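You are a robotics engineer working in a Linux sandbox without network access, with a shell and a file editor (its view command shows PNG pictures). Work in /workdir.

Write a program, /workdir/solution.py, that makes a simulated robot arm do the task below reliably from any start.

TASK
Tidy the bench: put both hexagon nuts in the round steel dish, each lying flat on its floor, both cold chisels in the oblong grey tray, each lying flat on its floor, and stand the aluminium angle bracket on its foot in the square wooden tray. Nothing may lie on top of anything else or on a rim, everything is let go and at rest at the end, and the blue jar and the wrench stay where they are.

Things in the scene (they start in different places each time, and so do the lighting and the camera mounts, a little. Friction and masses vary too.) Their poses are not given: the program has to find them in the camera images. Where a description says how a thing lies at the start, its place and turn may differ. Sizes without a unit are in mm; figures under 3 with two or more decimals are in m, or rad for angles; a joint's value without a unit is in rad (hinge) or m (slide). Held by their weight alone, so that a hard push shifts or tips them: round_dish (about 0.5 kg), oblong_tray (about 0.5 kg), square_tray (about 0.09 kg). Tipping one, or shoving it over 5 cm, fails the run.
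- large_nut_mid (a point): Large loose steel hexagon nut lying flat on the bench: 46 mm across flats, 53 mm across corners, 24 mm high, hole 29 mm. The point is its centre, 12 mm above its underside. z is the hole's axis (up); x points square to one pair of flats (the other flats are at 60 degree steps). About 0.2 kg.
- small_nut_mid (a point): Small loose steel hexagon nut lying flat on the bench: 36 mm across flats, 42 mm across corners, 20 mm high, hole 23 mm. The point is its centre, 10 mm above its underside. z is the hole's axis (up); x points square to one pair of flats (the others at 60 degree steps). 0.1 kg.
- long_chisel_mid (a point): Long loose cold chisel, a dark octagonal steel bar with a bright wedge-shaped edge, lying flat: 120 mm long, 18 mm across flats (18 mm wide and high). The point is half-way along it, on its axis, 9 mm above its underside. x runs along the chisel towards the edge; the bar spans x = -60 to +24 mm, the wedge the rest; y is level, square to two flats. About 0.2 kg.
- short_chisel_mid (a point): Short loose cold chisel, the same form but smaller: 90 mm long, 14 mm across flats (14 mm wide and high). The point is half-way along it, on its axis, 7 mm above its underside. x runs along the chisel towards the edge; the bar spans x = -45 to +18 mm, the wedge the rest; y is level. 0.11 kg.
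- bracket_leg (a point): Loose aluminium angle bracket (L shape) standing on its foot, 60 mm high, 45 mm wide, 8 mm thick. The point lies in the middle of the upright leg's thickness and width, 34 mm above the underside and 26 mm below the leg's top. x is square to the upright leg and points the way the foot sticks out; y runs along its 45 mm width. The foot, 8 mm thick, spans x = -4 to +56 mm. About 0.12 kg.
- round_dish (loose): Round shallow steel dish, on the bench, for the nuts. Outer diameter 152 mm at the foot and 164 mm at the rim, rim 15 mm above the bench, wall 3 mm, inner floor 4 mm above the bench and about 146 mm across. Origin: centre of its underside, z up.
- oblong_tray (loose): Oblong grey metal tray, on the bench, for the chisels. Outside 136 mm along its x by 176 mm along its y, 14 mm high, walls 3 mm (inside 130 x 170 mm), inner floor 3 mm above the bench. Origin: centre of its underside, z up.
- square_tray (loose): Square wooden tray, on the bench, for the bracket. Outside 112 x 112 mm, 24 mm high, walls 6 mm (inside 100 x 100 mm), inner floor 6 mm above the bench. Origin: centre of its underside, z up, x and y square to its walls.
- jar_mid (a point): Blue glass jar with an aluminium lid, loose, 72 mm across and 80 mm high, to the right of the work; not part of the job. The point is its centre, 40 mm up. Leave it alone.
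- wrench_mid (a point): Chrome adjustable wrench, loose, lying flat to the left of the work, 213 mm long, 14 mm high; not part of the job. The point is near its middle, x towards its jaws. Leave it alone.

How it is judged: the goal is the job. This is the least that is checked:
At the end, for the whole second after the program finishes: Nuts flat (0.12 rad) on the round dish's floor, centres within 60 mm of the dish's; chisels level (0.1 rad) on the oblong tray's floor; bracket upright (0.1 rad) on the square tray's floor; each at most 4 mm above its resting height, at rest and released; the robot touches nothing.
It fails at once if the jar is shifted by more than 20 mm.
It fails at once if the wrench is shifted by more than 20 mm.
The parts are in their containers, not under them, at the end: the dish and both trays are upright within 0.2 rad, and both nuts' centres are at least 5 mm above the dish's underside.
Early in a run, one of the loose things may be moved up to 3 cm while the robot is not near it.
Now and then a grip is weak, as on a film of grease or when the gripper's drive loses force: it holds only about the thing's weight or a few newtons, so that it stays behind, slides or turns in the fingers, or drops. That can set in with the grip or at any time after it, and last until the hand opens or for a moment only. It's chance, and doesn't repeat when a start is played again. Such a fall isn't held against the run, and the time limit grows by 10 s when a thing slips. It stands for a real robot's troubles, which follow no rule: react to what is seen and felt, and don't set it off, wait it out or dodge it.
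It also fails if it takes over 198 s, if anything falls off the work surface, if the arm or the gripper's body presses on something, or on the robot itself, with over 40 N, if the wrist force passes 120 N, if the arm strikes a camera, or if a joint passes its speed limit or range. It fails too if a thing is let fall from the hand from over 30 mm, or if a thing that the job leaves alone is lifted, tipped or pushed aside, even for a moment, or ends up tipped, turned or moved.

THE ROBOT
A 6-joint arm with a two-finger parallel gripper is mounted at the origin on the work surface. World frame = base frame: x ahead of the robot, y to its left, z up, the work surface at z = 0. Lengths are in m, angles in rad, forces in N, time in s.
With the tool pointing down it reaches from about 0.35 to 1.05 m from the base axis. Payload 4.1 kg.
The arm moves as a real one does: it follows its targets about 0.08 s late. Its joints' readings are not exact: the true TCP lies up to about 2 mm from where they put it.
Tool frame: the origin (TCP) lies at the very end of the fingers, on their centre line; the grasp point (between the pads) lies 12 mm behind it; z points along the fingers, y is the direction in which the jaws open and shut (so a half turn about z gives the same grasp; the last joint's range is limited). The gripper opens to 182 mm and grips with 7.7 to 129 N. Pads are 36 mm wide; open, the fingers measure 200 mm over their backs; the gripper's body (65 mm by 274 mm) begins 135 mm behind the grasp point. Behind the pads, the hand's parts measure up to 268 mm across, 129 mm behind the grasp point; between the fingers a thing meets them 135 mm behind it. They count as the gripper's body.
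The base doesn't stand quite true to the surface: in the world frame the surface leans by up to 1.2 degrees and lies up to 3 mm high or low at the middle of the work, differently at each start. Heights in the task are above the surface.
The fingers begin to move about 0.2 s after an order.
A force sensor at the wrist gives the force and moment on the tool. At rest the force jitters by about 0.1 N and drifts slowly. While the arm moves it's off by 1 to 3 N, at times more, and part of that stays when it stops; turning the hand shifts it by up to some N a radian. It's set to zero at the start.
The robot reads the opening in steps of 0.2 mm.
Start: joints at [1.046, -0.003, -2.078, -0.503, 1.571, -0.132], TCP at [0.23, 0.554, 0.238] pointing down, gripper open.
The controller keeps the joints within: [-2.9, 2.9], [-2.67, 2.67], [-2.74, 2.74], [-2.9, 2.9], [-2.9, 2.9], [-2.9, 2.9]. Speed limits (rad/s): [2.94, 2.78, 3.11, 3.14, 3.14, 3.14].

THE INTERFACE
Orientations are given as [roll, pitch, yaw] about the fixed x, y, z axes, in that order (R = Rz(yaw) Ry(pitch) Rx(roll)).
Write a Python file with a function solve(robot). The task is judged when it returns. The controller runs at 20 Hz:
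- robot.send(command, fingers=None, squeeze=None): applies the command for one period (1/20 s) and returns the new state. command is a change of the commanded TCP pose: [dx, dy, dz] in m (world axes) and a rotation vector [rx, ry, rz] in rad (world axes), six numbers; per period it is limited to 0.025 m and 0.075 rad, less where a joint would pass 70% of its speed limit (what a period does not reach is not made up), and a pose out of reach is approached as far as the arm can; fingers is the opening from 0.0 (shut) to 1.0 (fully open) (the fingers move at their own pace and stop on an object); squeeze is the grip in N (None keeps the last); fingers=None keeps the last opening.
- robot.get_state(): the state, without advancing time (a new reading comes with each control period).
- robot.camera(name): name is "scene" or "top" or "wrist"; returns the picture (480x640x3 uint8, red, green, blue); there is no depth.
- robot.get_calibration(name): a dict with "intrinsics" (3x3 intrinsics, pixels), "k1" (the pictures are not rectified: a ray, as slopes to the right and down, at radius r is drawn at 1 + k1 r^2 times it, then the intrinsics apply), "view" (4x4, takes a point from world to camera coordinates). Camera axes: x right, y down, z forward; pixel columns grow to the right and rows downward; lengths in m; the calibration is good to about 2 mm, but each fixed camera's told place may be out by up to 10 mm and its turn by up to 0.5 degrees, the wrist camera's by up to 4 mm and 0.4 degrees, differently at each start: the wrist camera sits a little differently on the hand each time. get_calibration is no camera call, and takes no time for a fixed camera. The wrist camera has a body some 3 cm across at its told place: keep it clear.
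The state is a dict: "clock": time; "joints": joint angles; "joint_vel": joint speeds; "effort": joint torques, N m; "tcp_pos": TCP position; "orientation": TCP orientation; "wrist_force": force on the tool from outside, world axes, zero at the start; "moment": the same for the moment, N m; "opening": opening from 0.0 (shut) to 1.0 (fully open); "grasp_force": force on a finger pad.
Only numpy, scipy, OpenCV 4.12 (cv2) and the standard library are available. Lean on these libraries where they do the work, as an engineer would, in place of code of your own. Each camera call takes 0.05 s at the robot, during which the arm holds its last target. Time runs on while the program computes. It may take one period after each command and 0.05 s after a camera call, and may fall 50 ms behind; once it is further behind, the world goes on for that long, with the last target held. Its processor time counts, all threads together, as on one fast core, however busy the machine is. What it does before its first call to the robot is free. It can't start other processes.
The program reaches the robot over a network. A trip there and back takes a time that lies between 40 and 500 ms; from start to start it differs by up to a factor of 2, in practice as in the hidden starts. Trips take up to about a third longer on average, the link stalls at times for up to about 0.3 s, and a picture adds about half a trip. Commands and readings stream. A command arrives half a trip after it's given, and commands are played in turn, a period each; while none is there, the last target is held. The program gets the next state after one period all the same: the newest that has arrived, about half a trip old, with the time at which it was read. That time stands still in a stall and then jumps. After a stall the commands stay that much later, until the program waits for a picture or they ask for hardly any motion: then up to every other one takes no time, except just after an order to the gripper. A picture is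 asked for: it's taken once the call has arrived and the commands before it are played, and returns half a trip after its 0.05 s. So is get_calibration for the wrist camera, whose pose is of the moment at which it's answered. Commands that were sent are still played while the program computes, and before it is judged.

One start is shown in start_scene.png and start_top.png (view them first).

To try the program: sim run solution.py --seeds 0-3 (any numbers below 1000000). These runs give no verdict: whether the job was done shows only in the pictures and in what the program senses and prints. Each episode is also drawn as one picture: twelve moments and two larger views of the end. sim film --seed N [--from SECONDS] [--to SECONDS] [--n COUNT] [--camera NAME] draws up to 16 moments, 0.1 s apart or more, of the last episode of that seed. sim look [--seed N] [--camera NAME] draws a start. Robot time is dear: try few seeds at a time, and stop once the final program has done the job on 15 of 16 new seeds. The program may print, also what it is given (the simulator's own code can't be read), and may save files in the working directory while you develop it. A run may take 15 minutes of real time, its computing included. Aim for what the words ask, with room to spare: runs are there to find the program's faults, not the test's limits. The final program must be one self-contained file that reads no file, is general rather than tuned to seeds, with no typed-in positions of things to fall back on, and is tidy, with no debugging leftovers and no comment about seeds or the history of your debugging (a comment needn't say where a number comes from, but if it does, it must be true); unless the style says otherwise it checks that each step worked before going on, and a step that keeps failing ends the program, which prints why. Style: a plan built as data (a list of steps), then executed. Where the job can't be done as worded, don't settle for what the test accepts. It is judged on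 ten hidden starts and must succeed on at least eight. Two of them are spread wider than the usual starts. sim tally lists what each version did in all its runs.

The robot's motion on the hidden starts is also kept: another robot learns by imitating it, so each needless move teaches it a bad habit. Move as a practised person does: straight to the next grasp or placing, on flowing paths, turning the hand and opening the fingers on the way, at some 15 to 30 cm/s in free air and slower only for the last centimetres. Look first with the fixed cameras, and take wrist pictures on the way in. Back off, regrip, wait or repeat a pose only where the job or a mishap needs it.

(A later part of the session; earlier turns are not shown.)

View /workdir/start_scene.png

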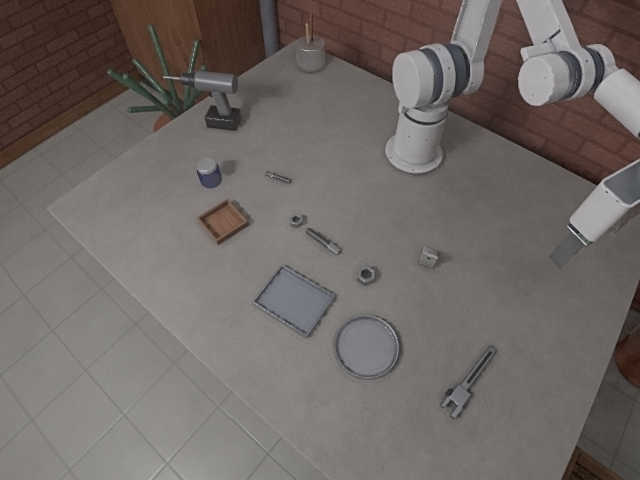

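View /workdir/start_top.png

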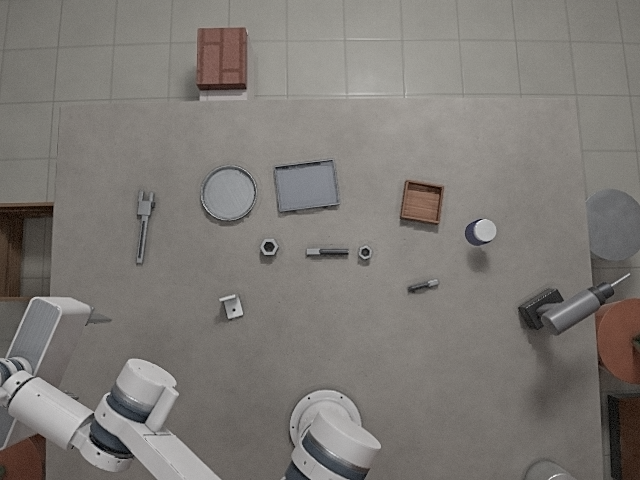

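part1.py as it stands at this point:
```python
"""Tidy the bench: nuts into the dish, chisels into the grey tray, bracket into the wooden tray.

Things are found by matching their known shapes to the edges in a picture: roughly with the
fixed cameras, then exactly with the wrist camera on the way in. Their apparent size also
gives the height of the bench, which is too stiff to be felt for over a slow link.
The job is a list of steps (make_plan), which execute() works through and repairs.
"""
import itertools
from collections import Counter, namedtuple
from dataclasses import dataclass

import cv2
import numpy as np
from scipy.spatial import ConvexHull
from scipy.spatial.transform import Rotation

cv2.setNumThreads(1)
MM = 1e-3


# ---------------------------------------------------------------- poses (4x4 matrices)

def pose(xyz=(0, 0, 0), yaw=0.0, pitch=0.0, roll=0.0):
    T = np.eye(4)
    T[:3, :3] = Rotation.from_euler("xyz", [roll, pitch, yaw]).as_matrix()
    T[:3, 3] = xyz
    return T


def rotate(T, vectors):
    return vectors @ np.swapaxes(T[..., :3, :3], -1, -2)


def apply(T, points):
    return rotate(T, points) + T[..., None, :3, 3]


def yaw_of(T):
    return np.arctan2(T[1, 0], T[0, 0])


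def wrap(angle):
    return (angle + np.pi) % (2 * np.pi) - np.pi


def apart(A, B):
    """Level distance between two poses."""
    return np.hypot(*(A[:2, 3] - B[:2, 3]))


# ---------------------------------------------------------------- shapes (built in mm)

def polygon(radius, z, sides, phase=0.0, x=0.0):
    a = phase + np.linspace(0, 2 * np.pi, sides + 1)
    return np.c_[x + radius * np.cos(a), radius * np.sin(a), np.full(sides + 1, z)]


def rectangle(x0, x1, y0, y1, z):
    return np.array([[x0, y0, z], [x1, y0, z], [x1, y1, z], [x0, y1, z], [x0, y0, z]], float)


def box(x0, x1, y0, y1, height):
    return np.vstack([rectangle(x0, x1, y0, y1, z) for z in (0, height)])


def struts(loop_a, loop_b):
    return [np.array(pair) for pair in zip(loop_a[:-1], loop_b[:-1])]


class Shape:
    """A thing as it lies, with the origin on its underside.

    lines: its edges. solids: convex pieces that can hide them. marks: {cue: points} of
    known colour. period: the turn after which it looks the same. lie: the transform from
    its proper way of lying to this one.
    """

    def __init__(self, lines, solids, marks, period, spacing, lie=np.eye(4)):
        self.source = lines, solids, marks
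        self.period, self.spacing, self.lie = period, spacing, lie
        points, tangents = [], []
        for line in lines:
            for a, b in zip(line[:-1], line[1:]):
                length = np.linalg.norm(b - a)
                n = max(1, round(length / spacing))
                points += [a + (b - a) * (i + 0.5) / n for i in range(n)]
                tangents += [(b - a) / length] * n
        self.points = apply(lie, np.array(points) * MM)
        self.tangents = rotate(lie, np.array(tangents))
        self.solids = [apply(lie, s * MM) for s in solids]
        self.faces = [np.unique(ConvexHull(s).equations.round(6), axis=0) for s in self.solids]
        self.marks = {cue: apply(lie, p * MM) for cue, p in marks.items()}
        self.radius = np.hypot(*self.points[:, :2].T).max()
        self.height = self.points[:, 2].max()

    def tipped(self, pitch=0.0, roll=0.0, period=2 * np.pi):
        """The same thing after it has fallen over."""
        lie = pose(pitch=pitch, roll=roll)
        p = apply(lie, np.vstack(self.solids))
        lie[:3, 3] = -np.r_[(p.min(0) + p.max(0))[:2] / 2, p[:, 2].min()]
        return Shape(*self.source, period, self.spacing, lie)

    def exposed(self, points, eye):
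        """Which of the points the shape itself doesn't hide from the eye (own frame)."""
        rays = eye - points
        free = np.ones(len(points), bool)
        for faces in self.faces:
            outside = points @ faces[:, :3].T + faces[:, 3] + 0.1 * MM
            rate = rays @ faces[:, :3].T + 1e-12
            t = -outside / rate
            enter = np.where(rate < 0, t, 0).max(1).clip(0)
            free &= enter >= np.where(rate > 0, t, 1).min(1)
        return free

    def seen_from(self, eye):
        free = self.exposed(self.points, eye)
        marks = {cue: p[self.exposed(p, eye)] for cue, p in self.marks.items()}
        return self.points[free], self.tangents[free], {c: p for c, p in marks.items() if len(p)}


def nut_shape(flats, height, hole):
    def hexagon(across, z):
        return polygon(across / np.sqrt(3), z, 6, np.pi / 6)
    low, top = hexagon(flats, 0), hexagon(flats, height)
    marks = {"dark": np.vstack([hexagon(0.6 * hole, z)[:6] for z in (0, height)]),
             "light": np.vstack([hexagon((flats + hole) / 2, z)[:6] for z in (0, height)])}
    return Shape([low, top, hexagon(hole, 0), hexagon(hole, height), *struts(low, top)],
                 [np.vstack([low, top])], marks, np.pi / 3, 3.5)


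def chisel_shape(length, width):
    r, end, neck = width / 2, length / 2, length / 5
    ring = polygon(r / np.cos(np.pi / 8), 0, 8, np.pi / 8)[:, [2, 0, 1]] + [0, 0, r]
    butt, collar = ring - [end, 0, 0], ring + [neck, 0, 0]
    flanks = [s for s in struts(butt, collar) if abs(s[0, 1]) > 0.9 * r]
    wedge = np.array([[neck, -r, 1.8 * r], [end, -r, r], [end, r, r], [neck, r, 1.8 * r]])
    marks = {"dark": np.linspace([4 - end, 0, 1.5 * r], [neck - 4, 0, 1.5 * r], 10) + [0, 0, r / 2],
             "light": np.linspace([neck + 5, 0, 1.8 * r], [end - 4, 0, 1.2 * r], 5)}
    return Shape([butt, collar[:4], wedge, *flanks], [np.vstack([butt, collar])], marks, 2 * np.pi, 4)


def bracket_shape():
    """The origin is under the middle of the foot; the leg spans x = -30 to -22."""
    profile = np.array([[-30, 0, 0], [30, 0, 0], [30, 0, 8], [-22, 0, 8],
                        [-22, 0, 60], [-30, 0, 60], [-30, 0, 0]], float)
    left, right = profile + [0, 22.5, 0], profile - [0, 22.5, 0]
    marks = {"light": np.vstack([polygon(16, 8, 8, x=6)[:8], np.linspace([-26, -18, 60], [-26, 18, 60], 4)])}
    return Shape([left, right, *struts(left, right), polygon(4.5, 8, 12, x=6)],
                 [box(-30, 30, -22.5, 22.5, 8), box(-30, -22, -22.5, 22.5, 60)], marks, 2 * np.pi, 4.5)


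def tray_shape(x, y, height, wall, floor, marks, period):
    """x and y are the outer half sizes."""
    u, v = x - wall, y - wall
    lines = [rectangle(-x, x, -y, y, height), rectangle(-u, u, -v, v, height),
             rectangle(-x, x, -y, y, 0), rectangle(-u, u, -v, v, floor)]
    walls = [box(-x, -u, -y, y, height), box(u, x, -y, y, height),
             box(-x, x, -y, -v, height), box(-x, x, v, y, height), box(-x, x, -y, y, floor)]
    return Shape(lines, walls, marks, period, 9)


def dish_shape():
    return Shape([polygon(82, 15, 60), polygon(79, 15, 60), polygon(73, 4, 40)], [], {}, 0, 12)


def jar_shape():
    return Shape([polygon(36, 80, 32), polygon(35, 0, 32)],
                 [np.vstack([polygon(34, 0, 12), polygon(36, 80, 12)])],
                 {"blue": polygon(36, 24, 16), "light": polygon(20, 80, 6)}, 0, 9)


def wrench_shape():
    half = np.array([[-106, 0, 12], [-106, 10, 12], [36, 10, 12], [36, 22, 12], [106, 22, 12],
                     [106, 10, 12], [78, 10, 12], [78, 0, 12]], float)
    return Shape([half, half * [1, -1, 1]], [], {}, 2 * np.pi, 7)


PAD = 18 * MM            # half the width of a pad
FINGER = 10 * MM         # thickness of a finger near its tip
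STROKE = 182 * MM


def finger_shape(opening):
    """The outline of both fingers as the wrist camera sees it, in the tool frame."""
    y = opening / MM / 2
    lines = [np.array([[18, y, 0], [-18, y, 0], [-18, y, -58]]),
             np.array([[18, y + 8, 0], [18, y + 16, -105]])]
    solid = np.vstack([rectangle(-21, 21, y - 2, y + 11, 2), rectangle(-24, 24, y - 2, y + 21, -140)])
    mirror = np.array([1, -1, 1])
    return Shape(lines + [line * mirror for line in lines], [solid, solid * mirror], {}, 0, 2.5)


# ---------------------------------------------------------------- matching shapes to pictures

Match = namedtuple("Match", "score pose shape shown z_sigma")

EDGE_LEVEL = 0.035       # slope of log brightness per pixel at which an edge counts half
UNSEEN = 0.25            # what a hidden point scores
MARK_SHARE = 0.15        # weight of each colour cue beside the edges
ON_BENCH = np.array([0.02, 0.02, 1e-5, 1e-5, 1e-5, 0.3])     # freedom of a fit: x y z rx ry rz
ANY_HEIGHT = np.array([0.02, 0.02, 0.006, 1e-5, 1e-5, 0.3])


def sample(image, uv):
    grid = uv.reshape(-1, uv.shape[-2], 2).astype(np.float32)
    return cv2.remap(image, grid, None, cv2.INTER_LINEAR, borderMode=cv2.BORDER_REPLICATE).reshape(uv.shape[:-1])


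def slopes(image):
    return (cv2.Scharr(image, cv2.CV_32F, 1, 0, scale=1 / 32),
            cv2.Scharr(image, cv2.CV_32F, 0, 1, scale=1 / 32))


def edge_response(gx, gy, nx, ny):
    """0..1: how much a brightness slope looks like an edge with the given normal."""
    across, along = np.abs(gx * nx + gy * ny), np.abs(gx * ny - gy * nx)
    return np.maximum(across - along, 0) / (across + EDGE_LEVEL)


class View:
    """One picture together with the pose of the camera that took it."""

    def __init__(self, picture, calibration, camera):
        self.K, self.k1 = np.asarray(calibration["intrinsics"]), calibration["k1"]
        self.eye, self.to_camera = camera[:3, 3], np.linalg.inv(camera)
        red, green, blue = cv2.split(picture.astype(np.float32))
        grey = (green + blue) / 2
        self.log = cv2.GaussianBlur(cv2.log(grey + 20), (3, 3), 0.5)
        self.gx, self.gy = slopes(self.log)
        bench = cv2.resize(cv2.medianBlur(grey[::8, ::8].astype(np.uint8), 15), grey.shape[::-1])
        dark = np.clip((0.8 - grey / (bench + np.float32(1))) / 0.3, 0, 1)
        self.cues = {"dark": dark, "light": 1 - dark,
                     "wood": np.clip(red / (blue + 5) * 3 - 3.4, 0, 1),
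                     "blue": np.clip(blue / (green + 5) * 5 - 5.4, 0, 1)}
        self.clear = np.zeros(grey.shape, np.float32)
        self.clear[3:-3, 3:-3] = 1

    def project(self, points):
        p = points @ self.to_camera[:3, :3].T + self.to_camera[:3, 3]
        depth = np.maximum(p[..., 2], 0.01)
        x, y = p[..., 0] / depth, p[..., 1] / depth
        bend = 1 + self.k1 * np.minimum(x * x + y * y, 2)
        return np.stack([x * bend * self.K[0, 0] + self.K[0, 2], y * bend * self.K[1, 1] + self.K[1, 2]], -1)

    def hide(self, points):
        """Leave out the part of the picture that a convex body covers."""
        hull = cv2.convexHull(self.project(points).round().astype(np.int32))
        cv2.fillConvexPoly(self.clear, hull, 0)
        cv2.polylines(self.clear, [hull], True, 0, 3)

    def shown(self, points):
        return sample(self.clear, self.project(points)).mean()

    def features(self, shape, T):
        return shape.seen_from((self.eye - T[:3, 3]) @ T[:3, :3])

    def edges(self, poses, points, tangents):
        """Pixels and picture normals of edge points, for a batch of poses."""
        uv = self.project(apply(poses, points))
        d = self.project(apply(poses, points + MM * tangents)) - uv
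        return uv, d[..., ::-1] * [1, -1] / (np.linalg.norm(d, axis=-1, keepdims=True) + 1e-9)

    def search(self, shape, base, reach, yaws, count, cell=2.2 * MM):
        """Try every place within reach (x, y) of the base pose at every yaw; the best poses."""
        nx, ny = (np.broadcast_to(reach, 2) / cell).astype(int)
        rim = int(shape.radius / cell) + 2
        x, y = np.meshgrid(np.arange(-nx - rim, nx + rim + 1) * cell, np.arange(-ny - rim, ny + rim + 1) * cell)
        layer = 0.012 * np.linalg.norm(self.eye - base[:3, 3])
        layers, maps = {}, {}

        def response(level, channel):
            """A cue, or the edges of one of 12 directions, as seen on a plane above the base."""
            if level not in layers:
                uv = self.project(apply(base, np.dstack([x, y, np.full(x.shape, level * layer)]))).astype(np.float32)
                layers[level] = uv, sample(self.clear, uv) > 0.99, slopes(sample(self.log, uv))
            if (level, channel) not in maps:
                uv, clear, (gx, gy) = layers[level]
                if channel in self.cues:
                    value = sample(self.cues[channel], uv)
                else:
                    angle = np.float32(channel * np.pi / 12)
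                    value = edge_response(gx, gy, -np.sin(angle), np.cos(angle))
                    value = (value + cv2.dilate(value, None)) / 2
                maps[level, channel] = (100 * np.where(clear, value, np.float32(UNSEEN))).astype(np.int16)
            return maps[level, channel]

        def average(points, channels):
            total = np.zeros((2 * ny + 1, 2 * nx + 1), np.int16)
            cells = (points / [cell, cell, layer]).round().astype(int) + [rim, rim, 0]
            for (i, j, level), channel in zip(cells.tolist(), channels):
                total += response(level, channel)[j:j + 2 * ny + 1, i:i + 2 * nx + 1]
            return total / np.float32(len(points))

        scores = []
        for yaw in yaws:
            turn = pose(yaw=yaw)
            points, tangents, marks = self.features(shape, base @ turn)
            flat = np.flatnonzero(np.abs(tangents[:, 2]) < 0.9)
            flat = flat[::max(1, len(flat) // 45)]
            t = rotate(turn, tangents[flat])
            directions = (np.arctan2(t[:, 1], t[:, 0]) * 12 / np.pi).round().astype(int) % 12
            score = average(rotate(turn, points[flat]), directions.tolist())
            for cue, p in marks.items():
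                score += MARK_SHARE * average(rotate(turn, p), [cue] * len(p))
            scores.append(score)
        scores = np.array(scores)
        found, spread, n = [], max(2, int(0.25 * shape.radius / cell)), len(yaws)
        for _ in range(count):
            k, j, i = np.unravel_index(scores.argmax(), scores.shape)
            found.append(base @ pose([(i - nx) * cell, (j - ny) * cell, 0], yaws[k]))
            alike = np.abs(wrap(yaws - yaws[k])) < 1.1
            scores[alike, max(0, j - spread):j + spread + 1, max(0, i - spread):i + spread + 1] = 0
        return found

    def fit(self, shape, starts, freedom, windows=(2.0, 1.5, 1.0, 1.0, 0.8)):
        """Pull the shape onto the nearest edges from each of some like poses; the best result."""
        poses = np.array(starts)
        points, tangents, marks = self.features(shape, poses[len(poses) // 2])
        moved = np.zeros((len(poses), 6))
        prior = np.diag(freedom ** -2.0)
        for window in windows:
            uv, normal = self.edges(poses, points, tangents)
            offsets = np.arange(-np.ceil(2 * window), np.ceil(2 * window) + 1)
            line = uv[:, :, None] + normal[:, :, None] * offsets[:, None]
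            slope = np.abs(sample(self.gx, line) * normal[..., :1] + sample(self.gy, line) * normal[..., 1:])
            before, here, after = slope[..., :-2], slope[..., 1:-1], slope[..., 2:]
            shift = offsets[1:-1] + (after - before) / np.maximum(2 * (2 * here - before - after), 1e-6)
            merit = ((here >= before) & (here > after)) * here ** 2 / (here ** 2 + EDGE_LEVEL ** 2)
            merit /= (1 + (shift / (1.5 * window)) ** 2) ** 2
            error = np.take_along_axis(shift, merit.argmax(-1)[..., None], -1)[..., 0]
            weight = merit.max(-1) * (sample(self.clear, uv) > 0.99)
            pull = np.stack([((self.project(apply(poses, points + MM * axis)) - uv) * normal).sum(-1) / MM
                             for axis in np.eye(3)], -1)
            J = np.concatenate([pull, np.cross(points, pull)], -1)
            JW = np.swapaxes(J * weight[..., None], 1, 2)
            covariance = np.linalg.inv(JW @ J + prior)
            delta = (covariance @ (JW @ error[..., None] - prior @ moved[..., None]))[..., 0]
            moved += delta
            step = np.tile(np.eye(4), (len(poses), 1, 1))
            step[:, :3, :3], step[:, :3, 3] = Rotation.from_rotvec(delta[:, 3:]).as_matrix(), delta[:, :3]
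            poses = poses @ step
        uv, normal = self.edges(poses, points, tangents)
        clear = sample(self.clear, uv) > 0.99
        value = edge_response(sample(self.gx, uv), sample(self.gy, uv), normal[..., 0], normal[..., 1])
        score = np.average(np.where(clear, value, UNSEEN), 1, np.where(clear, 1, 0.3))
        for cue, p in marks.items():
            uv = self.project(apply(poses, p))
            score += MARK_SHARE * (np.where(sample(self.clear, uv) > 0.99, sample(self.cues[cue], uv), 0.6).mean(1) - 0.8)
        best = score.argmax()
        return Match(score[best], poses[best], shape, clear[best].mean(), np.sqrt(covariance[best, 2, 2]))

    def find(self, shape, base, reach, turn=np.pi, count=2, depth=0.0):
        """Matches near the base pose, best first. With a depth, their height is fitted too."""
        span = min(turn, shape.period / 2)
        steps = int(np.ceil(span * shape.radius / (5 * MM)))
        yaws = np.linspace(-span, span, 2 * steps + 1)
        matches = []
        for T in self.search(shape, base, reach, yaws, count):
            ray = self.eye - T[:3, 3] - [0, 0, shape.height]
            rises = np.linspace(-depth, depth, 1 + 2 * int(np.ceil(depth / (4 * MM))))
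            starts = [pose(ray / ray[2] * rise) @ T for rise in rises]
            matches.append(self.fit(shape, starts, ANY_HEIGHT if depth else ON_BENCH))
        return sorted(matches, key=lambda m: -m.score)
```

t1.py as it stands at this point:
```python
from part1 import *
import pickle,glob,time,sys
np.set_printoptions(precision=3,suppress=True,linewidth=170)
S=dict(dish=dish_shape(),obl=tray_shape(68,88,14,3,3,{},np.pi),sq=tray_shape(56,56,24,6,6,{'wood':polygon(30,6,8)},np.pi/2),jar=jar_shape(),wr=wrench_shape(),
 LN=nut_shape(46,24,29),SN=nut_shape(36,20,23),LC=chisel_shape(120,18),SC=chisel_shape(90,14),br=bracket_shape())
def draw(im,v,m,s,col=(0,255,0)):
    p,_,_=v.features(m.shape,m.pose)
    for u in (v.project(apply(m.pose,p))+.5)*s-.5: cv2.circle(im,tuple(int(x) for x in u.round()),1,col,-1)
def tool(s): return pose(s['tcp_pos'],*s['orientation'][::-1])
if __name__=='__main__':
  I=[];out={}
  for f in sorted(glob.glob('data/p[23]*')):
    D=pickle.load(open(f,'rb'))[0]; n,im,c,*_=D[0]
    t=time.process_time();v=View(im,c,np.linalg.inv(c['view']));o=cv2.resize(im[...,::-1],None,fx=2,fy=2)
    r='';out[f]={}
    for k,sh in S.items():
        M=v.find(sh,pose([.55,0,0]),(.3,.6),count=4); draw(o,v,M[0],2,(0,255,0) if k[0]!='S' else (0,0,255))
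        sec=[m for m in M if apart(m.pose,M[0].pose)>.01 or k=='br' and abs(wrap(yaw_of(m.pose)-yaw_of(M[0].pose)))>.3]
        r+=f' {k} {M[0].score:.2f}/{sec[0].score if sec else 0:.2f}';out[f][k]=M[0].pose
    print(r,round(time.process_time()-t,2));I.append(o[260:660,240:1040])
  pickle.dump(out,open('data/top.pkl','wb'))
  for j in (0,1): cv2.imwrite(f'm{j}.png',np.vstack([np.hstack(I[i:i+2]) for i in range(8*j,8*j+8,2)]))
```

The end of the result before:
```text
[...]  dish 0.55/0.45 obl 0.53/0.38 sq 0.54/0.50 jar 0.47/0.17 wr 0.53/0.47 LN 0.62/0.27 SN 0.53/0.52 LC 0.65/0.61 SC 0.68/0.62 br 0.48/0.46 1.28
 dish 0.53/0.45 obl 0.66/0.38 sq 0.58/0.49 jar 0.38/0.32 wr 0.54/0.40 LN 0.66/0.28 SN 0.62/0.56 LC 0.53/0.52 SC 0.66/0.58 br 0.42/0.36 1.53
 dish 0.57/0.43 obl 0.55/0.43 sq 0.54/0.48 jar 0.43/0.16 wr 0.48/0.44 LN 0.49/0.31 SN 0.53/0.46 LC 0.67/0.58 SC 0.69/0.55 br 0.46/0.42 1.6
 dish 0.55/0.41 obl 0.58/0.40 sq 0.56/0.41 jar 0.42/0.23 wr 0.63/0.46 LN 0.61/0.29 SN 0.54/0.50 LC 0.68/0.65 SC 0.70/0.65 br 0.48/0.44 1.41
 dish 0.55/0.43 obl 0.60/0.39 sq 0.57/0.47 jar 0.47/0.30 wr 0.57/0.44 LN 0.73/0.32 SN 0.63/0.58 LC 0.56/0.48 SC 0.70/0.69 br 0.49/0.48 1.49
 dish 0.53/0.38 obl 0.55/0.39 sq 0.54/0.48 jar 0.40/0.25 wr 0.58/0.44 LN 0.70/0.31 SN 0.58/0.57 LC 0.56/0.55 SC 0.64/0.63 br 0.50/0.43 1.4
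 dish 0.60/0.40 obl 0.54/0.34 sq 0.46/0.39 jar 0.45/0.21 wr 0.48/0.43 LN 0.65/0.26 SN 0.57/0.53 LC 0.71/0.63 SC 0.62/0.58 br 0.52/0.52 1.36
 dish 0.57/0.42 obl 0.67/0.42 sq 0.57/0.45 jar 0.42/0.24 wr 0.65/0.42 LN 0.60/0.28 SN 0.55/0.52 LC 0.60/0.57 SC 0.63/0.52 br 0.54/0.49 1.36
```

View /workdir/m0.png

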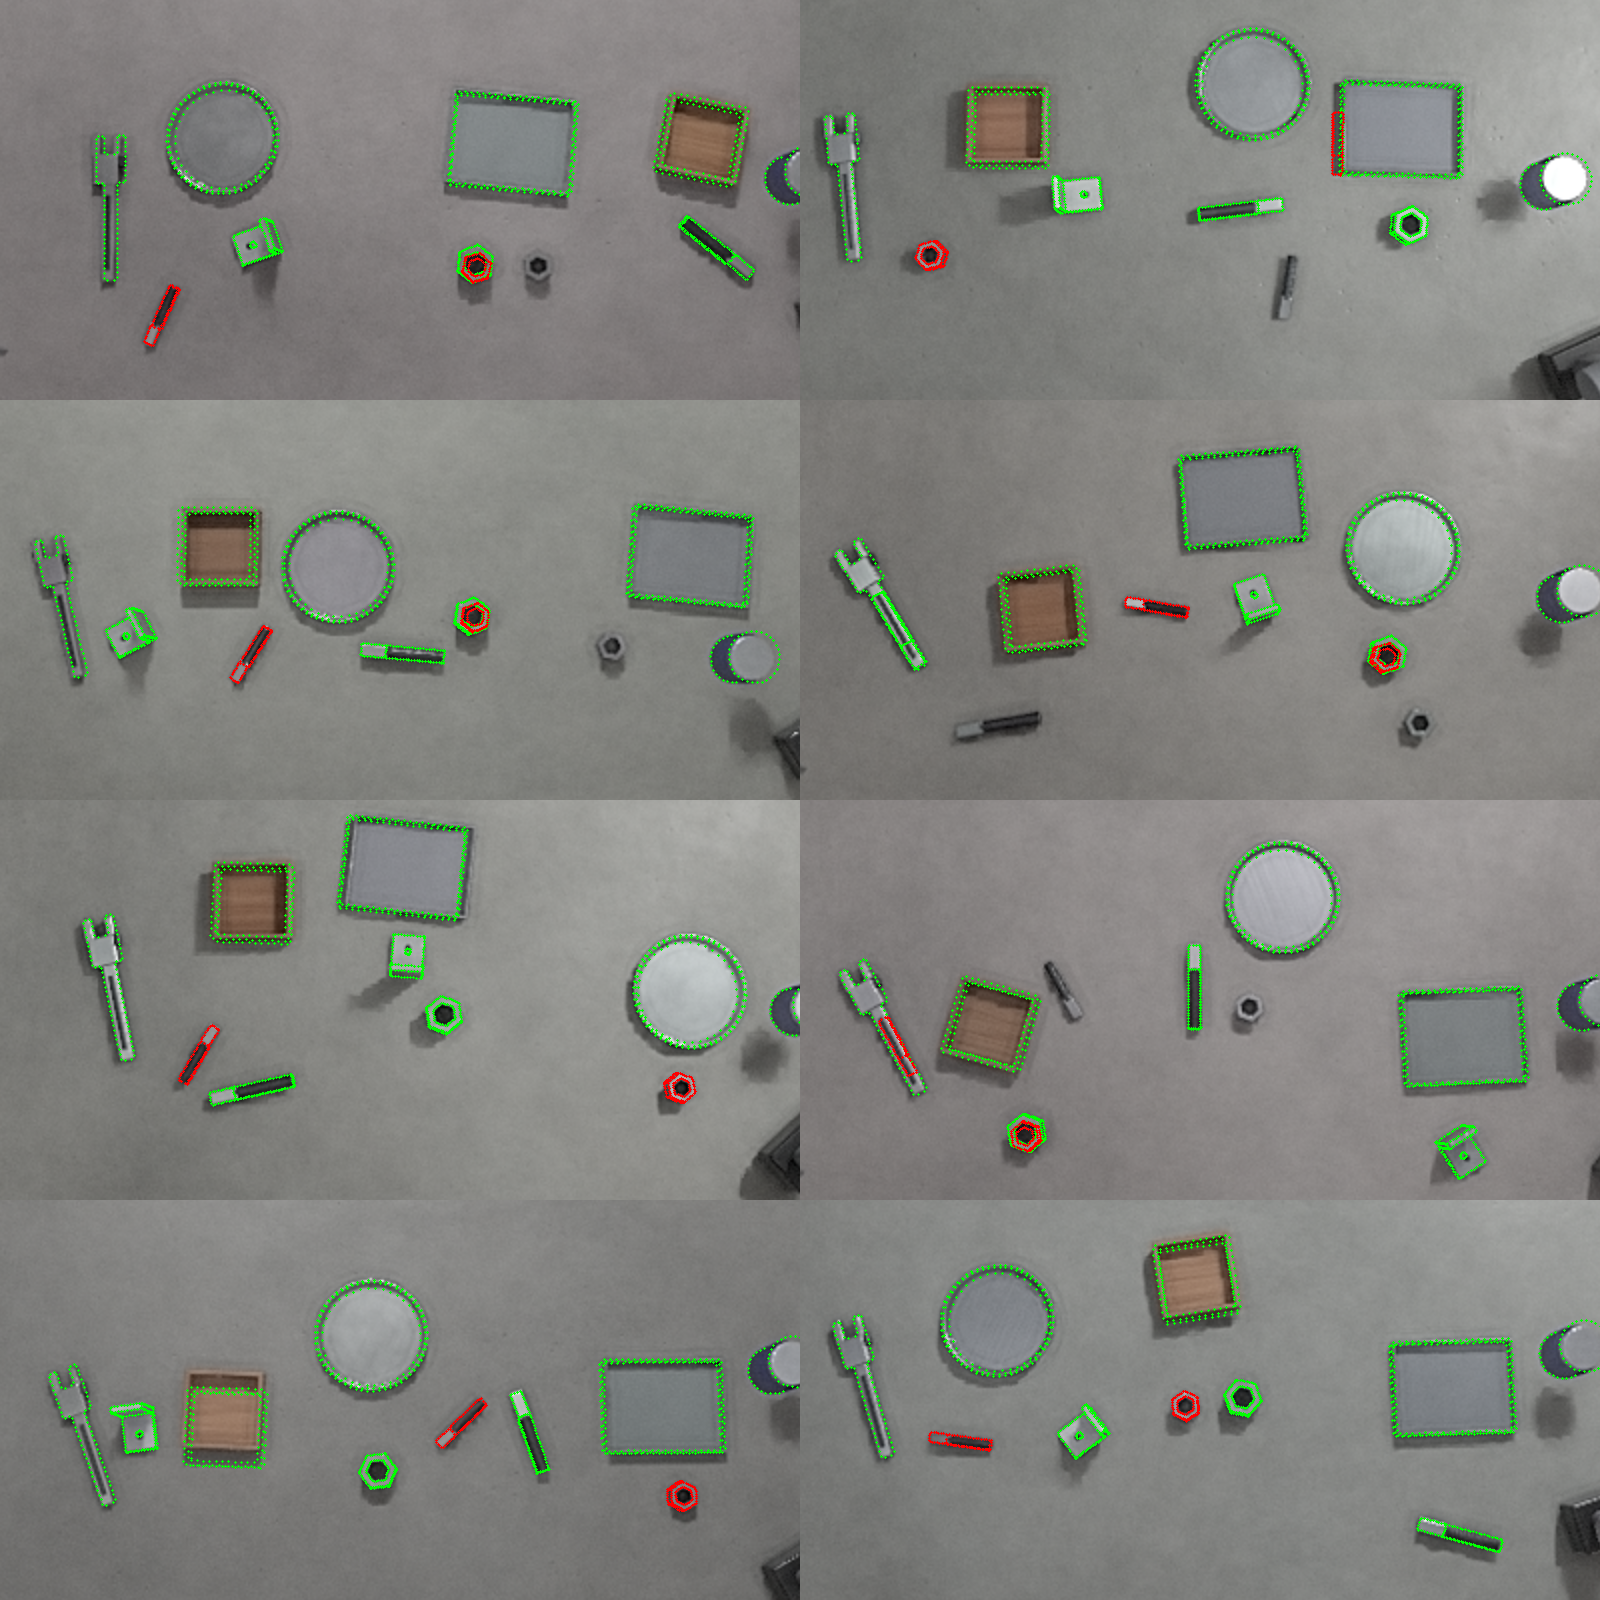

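```bash
cd /workdir; python3 - <<'E'
s=open('part1.py').read()
s=s.replace('''        self.log = cv2.GaussianBlur(cv2.log(grey + 20), (3, 3), 0.5)
        self.gx, self.gy = slopes(self.log)
''','')
s=s.replace('''        dark = np.clip((0.8 - grey / (bench + np.float32(1))) / 0.3, 0, 1)
        self.cues = {"dark": dark, "light": 1 - dark,
                     "wood": np.clip(red / (blue + 5) * 3 - 3.4, 0, 1),
''','''        self.grey = cv2.GaussianBlur(grey, (3, 3), 0.5) / (bench + np.float32(1))
        self.gx, self.gy = slopes(self.grey)
        dark = np.clip((0.8 - self.grey) / 0.3, 0, 1)
        wood = np.clip(red / (blue + 5) * 6 - 6.6, 0, 1)
        self.cues = {"dark": dark, "light": 1 - dark, "wood": wood, "no wood": 1 - wood,
''').replace('self.log','self.grey').replace('slope of log brightness','slope of relative brightness')
open('part1.py','w').write(s)
E
cat > t2.py <<'E'
from t1 import *
I=[]
for f in sorted(glob.glob('data/p[23]*')):
    D=pickle.load(open(f,'rb'))[0]; n,im,c,s,_=D[2]
    H=np.linalg.inv(c['view']@tool(s)); v=View(im,c,H); sh=finger_shape(s['opening']*STROKE)
    st=[pose(np.array(p)*MM) for p in itertools.product((-3,0,3),(-3,0,3),(-2.5,0,2.5))]
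    m=v.fit(sh,st,np.array([.003]*3+[.003]*3))
    print(f,round(m.score,2),m.pose[:3,3]*1e3,Rotation.from_matrix(m.pose[:3,:3]).as_rotvec()*1e3,m.z_sigma*1e3)
    o=cv2.resize(im[...,::-1],None,fx=3.4,fy=3.4,interpolation=cv2.INTER_CUBIC);draw(o,v,m,3.4);I.append(o[830:1230,150:2050])
cv2.imwrite('m.png',np.vstack(I[:4]))
E
OMP_NUM_THREADS=1 python3 t2.py
```

View /workdir/m.png

```text
Traceback (most recent call last):
  File "/workdir/t2.py", line 7, in <module>
    m=v.fit(sh,st,np.array([.003]*3+[.003]*3))
  File "/workdir/part1.py", line 325, in fit
    slope = np.abs(sample(self.gx, line) * normal[..., :1] + sample(self.gy, line) * normal[..., 1:])
                   ~~~~~~^^^^^^^^^^^^^^^
  File "/workdir/part1.py", line 206, in sample
    return cv2.remap(image, grid, None, cv2.INTER_LINEAR, borderMode=cv2.BORDER_REPLICATE).reshape(uv.shape[:-1])
           ~~~~~~~~~^^^^^^^^^^^^^^^^^^^^^^^^^^^^^^^^^^^^^^^^^^^^^^^^^^^^^^^^^^^^^^^^^^^^^^
cv2.error: OpenCV(4.12.0) /io/opencv/modules/imgproc/src/imgwarp.cpp:1703: error: (-215:Assertion failed) !_map1.empty() in function 'remap'
```

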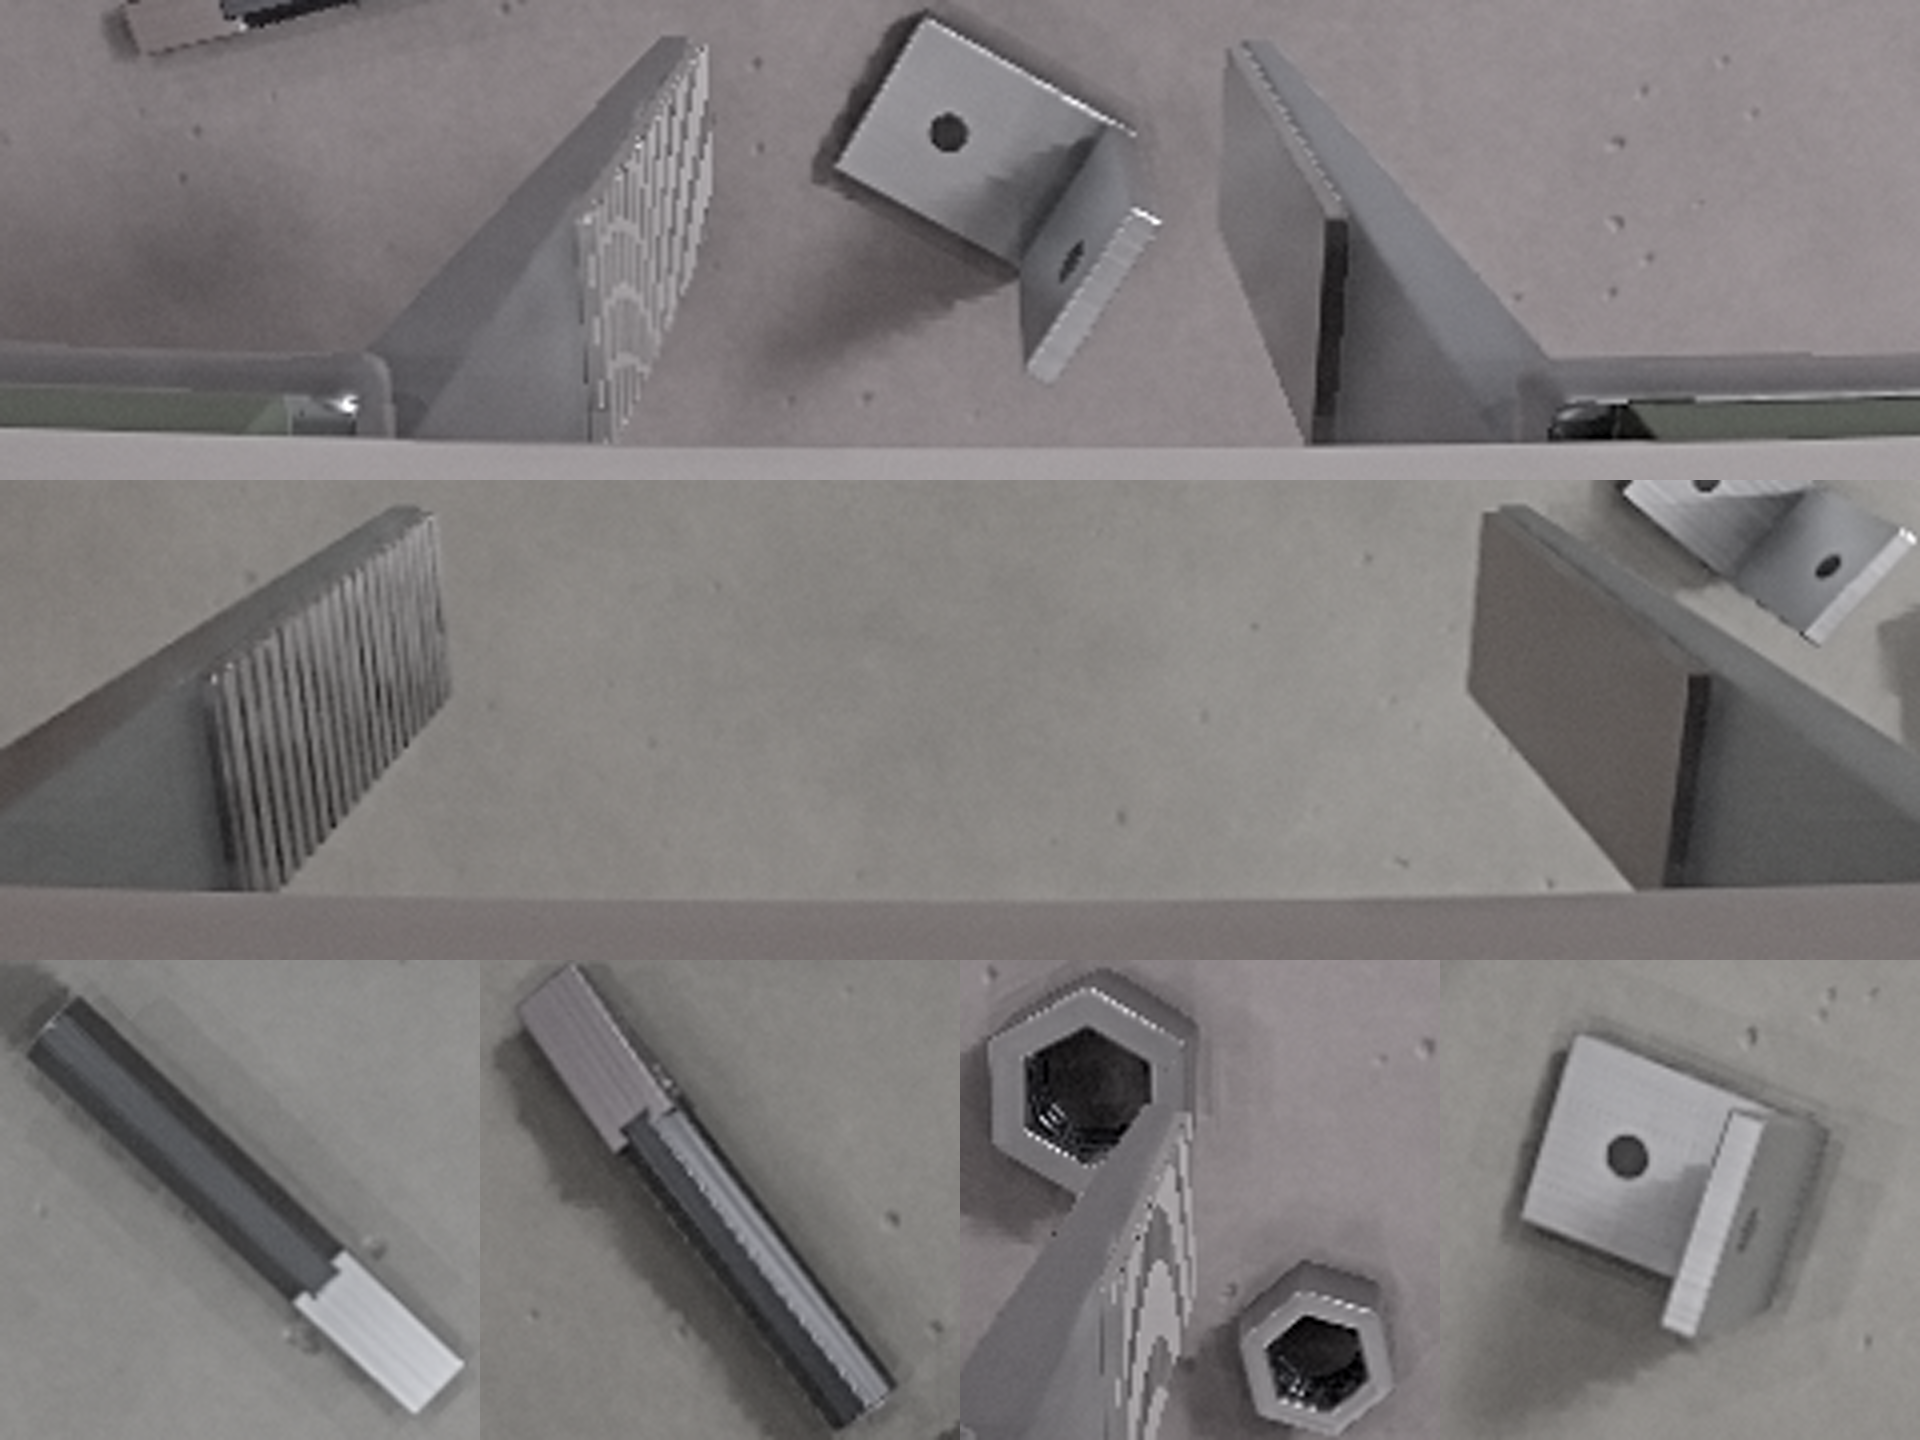

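```bash
cd /workdir; cat > t3.py <<'E'
from t1 import *
from scipy.optimize import least_squares
F=sorted(glob.glob('data/p2*'))
def tri(a,i,prs,r0):
  n,im,c,s,_=pickle.load(open(F[a],'rb'))[0][i]
  v=View(im,c,np.linalg.inv(c['view']@tool(s)))
  for k,(l,r) in prs.items():
    uv=(np.array([l,r])-[0,r0]+.5)/4-.5+[80,245]
    x=least_squares(lambda p:(v.project(np.array([[p[0],p[3]-p[1],p[2]],[p[0],p[3]+p[1],p[2]]])*MM)-uv).ravel().tolist()+[p[1]-s['opening']*91 if k[0]=='p' else p[0]-18],[0,90,0,0]).x
    print(k,x-[0,s['opening']*91,0,0])
tri(2,2,dict(ptipnear=((435,515),(1485,513)),ptipfar=((450,695),(1467,690)),proot=((220,678),(1690,675)),pfar=((280,888),(1635,888)),back0=((393,508),(1525,506)),back1=((0,748),(1920,738))),480)
tri(0,3,dict(ptipnear=((708,44),(1227,50)),ptipfar=((712,205),(1218,215)),proot=((590,215),(1325,218)),pfar=((610,440),(1308,445)),back0=((667,37),(1263,41)),back1=((368,352),(1552,360))),0)
E
python3 t3.py
```

```text
ptipnear [16.827 -0.    -4.096  0.123]
ptipfar [-16.35    0.     -4.064  -0.257]
proot [ 17.017   0.    -79.237   0.069]
pfar [-16.222   0.    -72.286   0.194]
back0 [18.     7.256 -3.842 -0.059]
back1 [  18.      14.621 -101.797    0.871]
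ptipnear [13.319  0.     0.222  1.417]
ptipfar [-16.943   0.     -0.737   0.904]
proot [ 13.925  -0.    -77.08    0.404]
pfar [-18.254  -0.    -76.075   0.462]
back0 [ 18.      4.296 -11.113   1.041]
back1 [  18.      10.538 -120.875    1.063]
```

```bash
cd /workdir; cat > t2.py <<'E'
from t1 import *
def fs(opening,p):
    y=opening/MM/2+p[6]
    lines=[np.array([[p[5],y,p[0]],[p[1],y,p[0]],[p[1],y,-62]]),np.array([[p[5],y,p[4]],[-8,y,p[4]]]),np.array([[18,y+p[2],-3],[18,y+p[3],-95]])]
    return Shape(lines+[l*[1,-1,1] for l in lines],[],{},0,2.5)
V=[]
for f in sorted(glob.glob('data/p[23]*')):
  for n,im,c,s,_ in pickle.load(open(f,'rb'))[0]:
    if n=='wrist': V.append((View(im,c,np.linalg.inv(c['view']@tool(s))),s['opening']*STROKE,im,f))
st=[pose(np.array(p)*MM) for p in itertools.product((-2.5,0,2.5),(-2.5,0,2.5),(-2.5,0,2.5))]
FR=np.array([.003]*3+[.003]*3)
p=np.array([-2,-17,7,14,-78,16,0.])
for it in range(3):
  M=[v.fit(fs(o,p),st,FR) for v,o,*_ in V]
  def sc(p): return np.mean([v.fit(fs(o,p),[m.pose],FR,(1.5,1,1)).score for (v,o,*_),m in zip(V,M)])
  for j,d in ((1,.5),(2,.4),(3,.4),(4,.7),(6,.15)):
    c=[p+np.eye(7)[j]*d*k for k in (-2,-1,0,1,2)];p=max(c,key=sc)
  print(p,sc(p))
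I=[];A=[]
for v,o,im,f in V:
    m=v.fit(fs(o,p),st,FR);r=np.r_[m.pose[:3,3]*1e3,Rotation.from_matrix(m.pose[:3,:3]).as_rotvec()*1e3]
    print(f,round(o,3),round(m.score,2),r.round(1),round(m.z_sigma*1e3,2))
    if o>.18:A.append(r)
    o=cv2.resize(im[...,::-1],None,fx=3.4,fy=3.4,interpolation=cv2.INTER_CUBIC);draw(o,v,m,3.4);I.append(o[830:1230,150:2050])
print(np.mean(A,0),np.std(A,0))
cv2.imwrite('m.png',np.vstack([I[i] for i in (0,1,8,16)]))
E
OMP_NUM_THREADS=1 python3 t2.py
```

View /workdir/m.png

```text
[ -2.  -17.    7.8  13.2 -78.   16.    0. ] 0.6168392848672031
[ -2.  -17.    7.8  12.8 -78.   16.    0. ] 0.617774627485116
[ -2.  -17.    8.2  12.8 -78.   16.    0. ] 0.6191165788272481
data/p2_1256977.pkl 0.182 0.72 [-2.9  1.   1.5 -0.2  2.4  5.6] 0.22
data/p2_1256977.pkl 0.091 0.54 [-3.2  0.4 -1.5 -1.7  1.1 -4.9] 0.47
data/p2_1256977.pkl 0.073 0.54 [-3.4  0.8  2.2 -2.   1.2  1.4] 0.75
data/p2_1256977.pkl 0.055 0.61 [-3.4  0.9  2.2 -2.4  0.8  0.2] 0.69
data/p2_1256977.pkl 0.036 0.64 [-3.5  0.9  1.5 -2.1  0.7  1.7] 1.13
data/p2_1256977.pkl 0.018 0.49 [-3.4  0.9  0.6 -2.   0.5 -0. ] 2.03
data/p2_1256977.pkl 0.045 0.56 [-3.3  0.9  1.7 -2.7  1.   0.8] 0.92
data/p2_1256977.pkl 0.082 0.59 [-3.3  0.8  0.8 -2.9  1.   0.4] 0.56
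data/p2_1260841.pkl 0.182 0.67 [-1.9 -2.5  0.3  0.2  0.5 -0.4] 0.22
data/p2_1260841.pkl 0.091 0.64 [-2.  -2.8  0.5 -0.2  1.2 -1.5] 0.42
data/p2_1260841.pkl 0.073 0.57 [-2.3 -2.7  0.5 -0.6  0.  -0.6] 0.58
data/p2_1260841.pkl 0.055 0.72 [-2.2 -2.7  0.8 -0.3  0.7 -1. ] 0.65
data/p2_1260841.pkl 0.036 0.57 [-2.4 -2.7  1.6  0.2  0.7 -0.5] 1.17
data/p2_1260841.pkl 0.018 0.6 [-2.8 -2.8  2.4 -0.1 -0.5 -2.4] 1.96
data/p2_1260841.pkl 0.045 0.61 [-2.2 -2.8  0.9  0.3  0.5  0.2] 0.81
data/p2_1260841.pkl 0.082 0.69 [-2.1 -2.7  0.4  0.6  1.   0. ] 0.43
data/p2_1295142.pkl 0.182 0.68 [ 0.1  0.2 -0.9  2.2  1.7  1.7] 0.21
data/p2_1295142.pkl 0.091 0.61 [-0.5  0.  -0.4  0.6 -0.1  1.5] 0.43
data/p2_1295142.pkl 0.073 0.54 [-0.3 -0.  -0.4  1.9  1.4  1. ] 0.52
data/p2_1295142.pkl 0.055 0.61 [-0.6  0.   0.2  0.2  0.   0.4] 0.72
data/p2_1295142.pkl 0.036 0.63 [-0.7  0.1  1.3  1.5  0.3  0.9] 1.0
data/p2_1295142.pkl 0.018 0.59 [-1.   0.1  3.   0.1  0.3  0.7] 1.75
data/p2_1295142.pkl 0.045 0.55 [-0.6  0.1  1.4  0.3 -0.  -1. ] 0.86
data/p2_1295142.pkl 0.082 0.52 [-0.2  0.  -1.1 -0.6  0.7 -0.1] 0.56
data/p3_1251990.pkl 0.182 0.56 [-2.5 -0.1 -0.7  0.2 -0.5  5. ] 0.25
data/p3_1260223.pkl 0.182 0.65 [ 1.   0.  -0.8  1.7  0.8  5.3] 0.26
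data/p3_1262357.pkl 0.182 0.61 [-1.7  1.3  1.1  2.2  1.7  4.4] 0.26
data/p3_1270473.pkl 0.182 0.71 [-0.6 -1.9  1.   0.7  3.9  6.4] 0.23
data/p3_1276098.pkl 0.182 0.66 [-2.5  0.8 -1.9 -0.7  0.9  4.2] 0.2
data/p3_1281386.pkl 0.182 0.66 [-2.3 -2.5  2.9  1.8  1.2  0.4] 0.22
data/p3_1283812.pkl 0.182 0.62 [-0.1 -3.6 -1.7  1.5 -1.9  2.3] 0.3
data/p3_1287232.pkl 0.182 0.66 [ 2.2 -0.1 -1.7 -2.2  1.9  6.3] 0.2
data/p3_1292549.pkl 0.182 0.67 [-0.2  0.3 -0.8  1.7  0.4  1.4] 0.21
data/p3_1296580.pkl 0.182 0.64 [-3.3  2.   2.2 -1.  -0.6  2.5] 0.21
data/p3_1299612.pkl 0.182 0.59 [ 0.1  2.6 -0.9 -1.6  2.7  2.7] 0.21
data/p3_1318758.pkl 0.182 0.71 [ 1.3  0.8 -0.2 -0.4  2.1  2.1] 0.2
data/p3_25.pkl 0.182 0.68 [-1.6 -2.6  0.6  3.2  3.   0.1] 0.27
[-0.934 -0.26  -0.003  0.589  1.265  3.124] [1.58  1.76  1.387 1.483 1.44  2.161]
```

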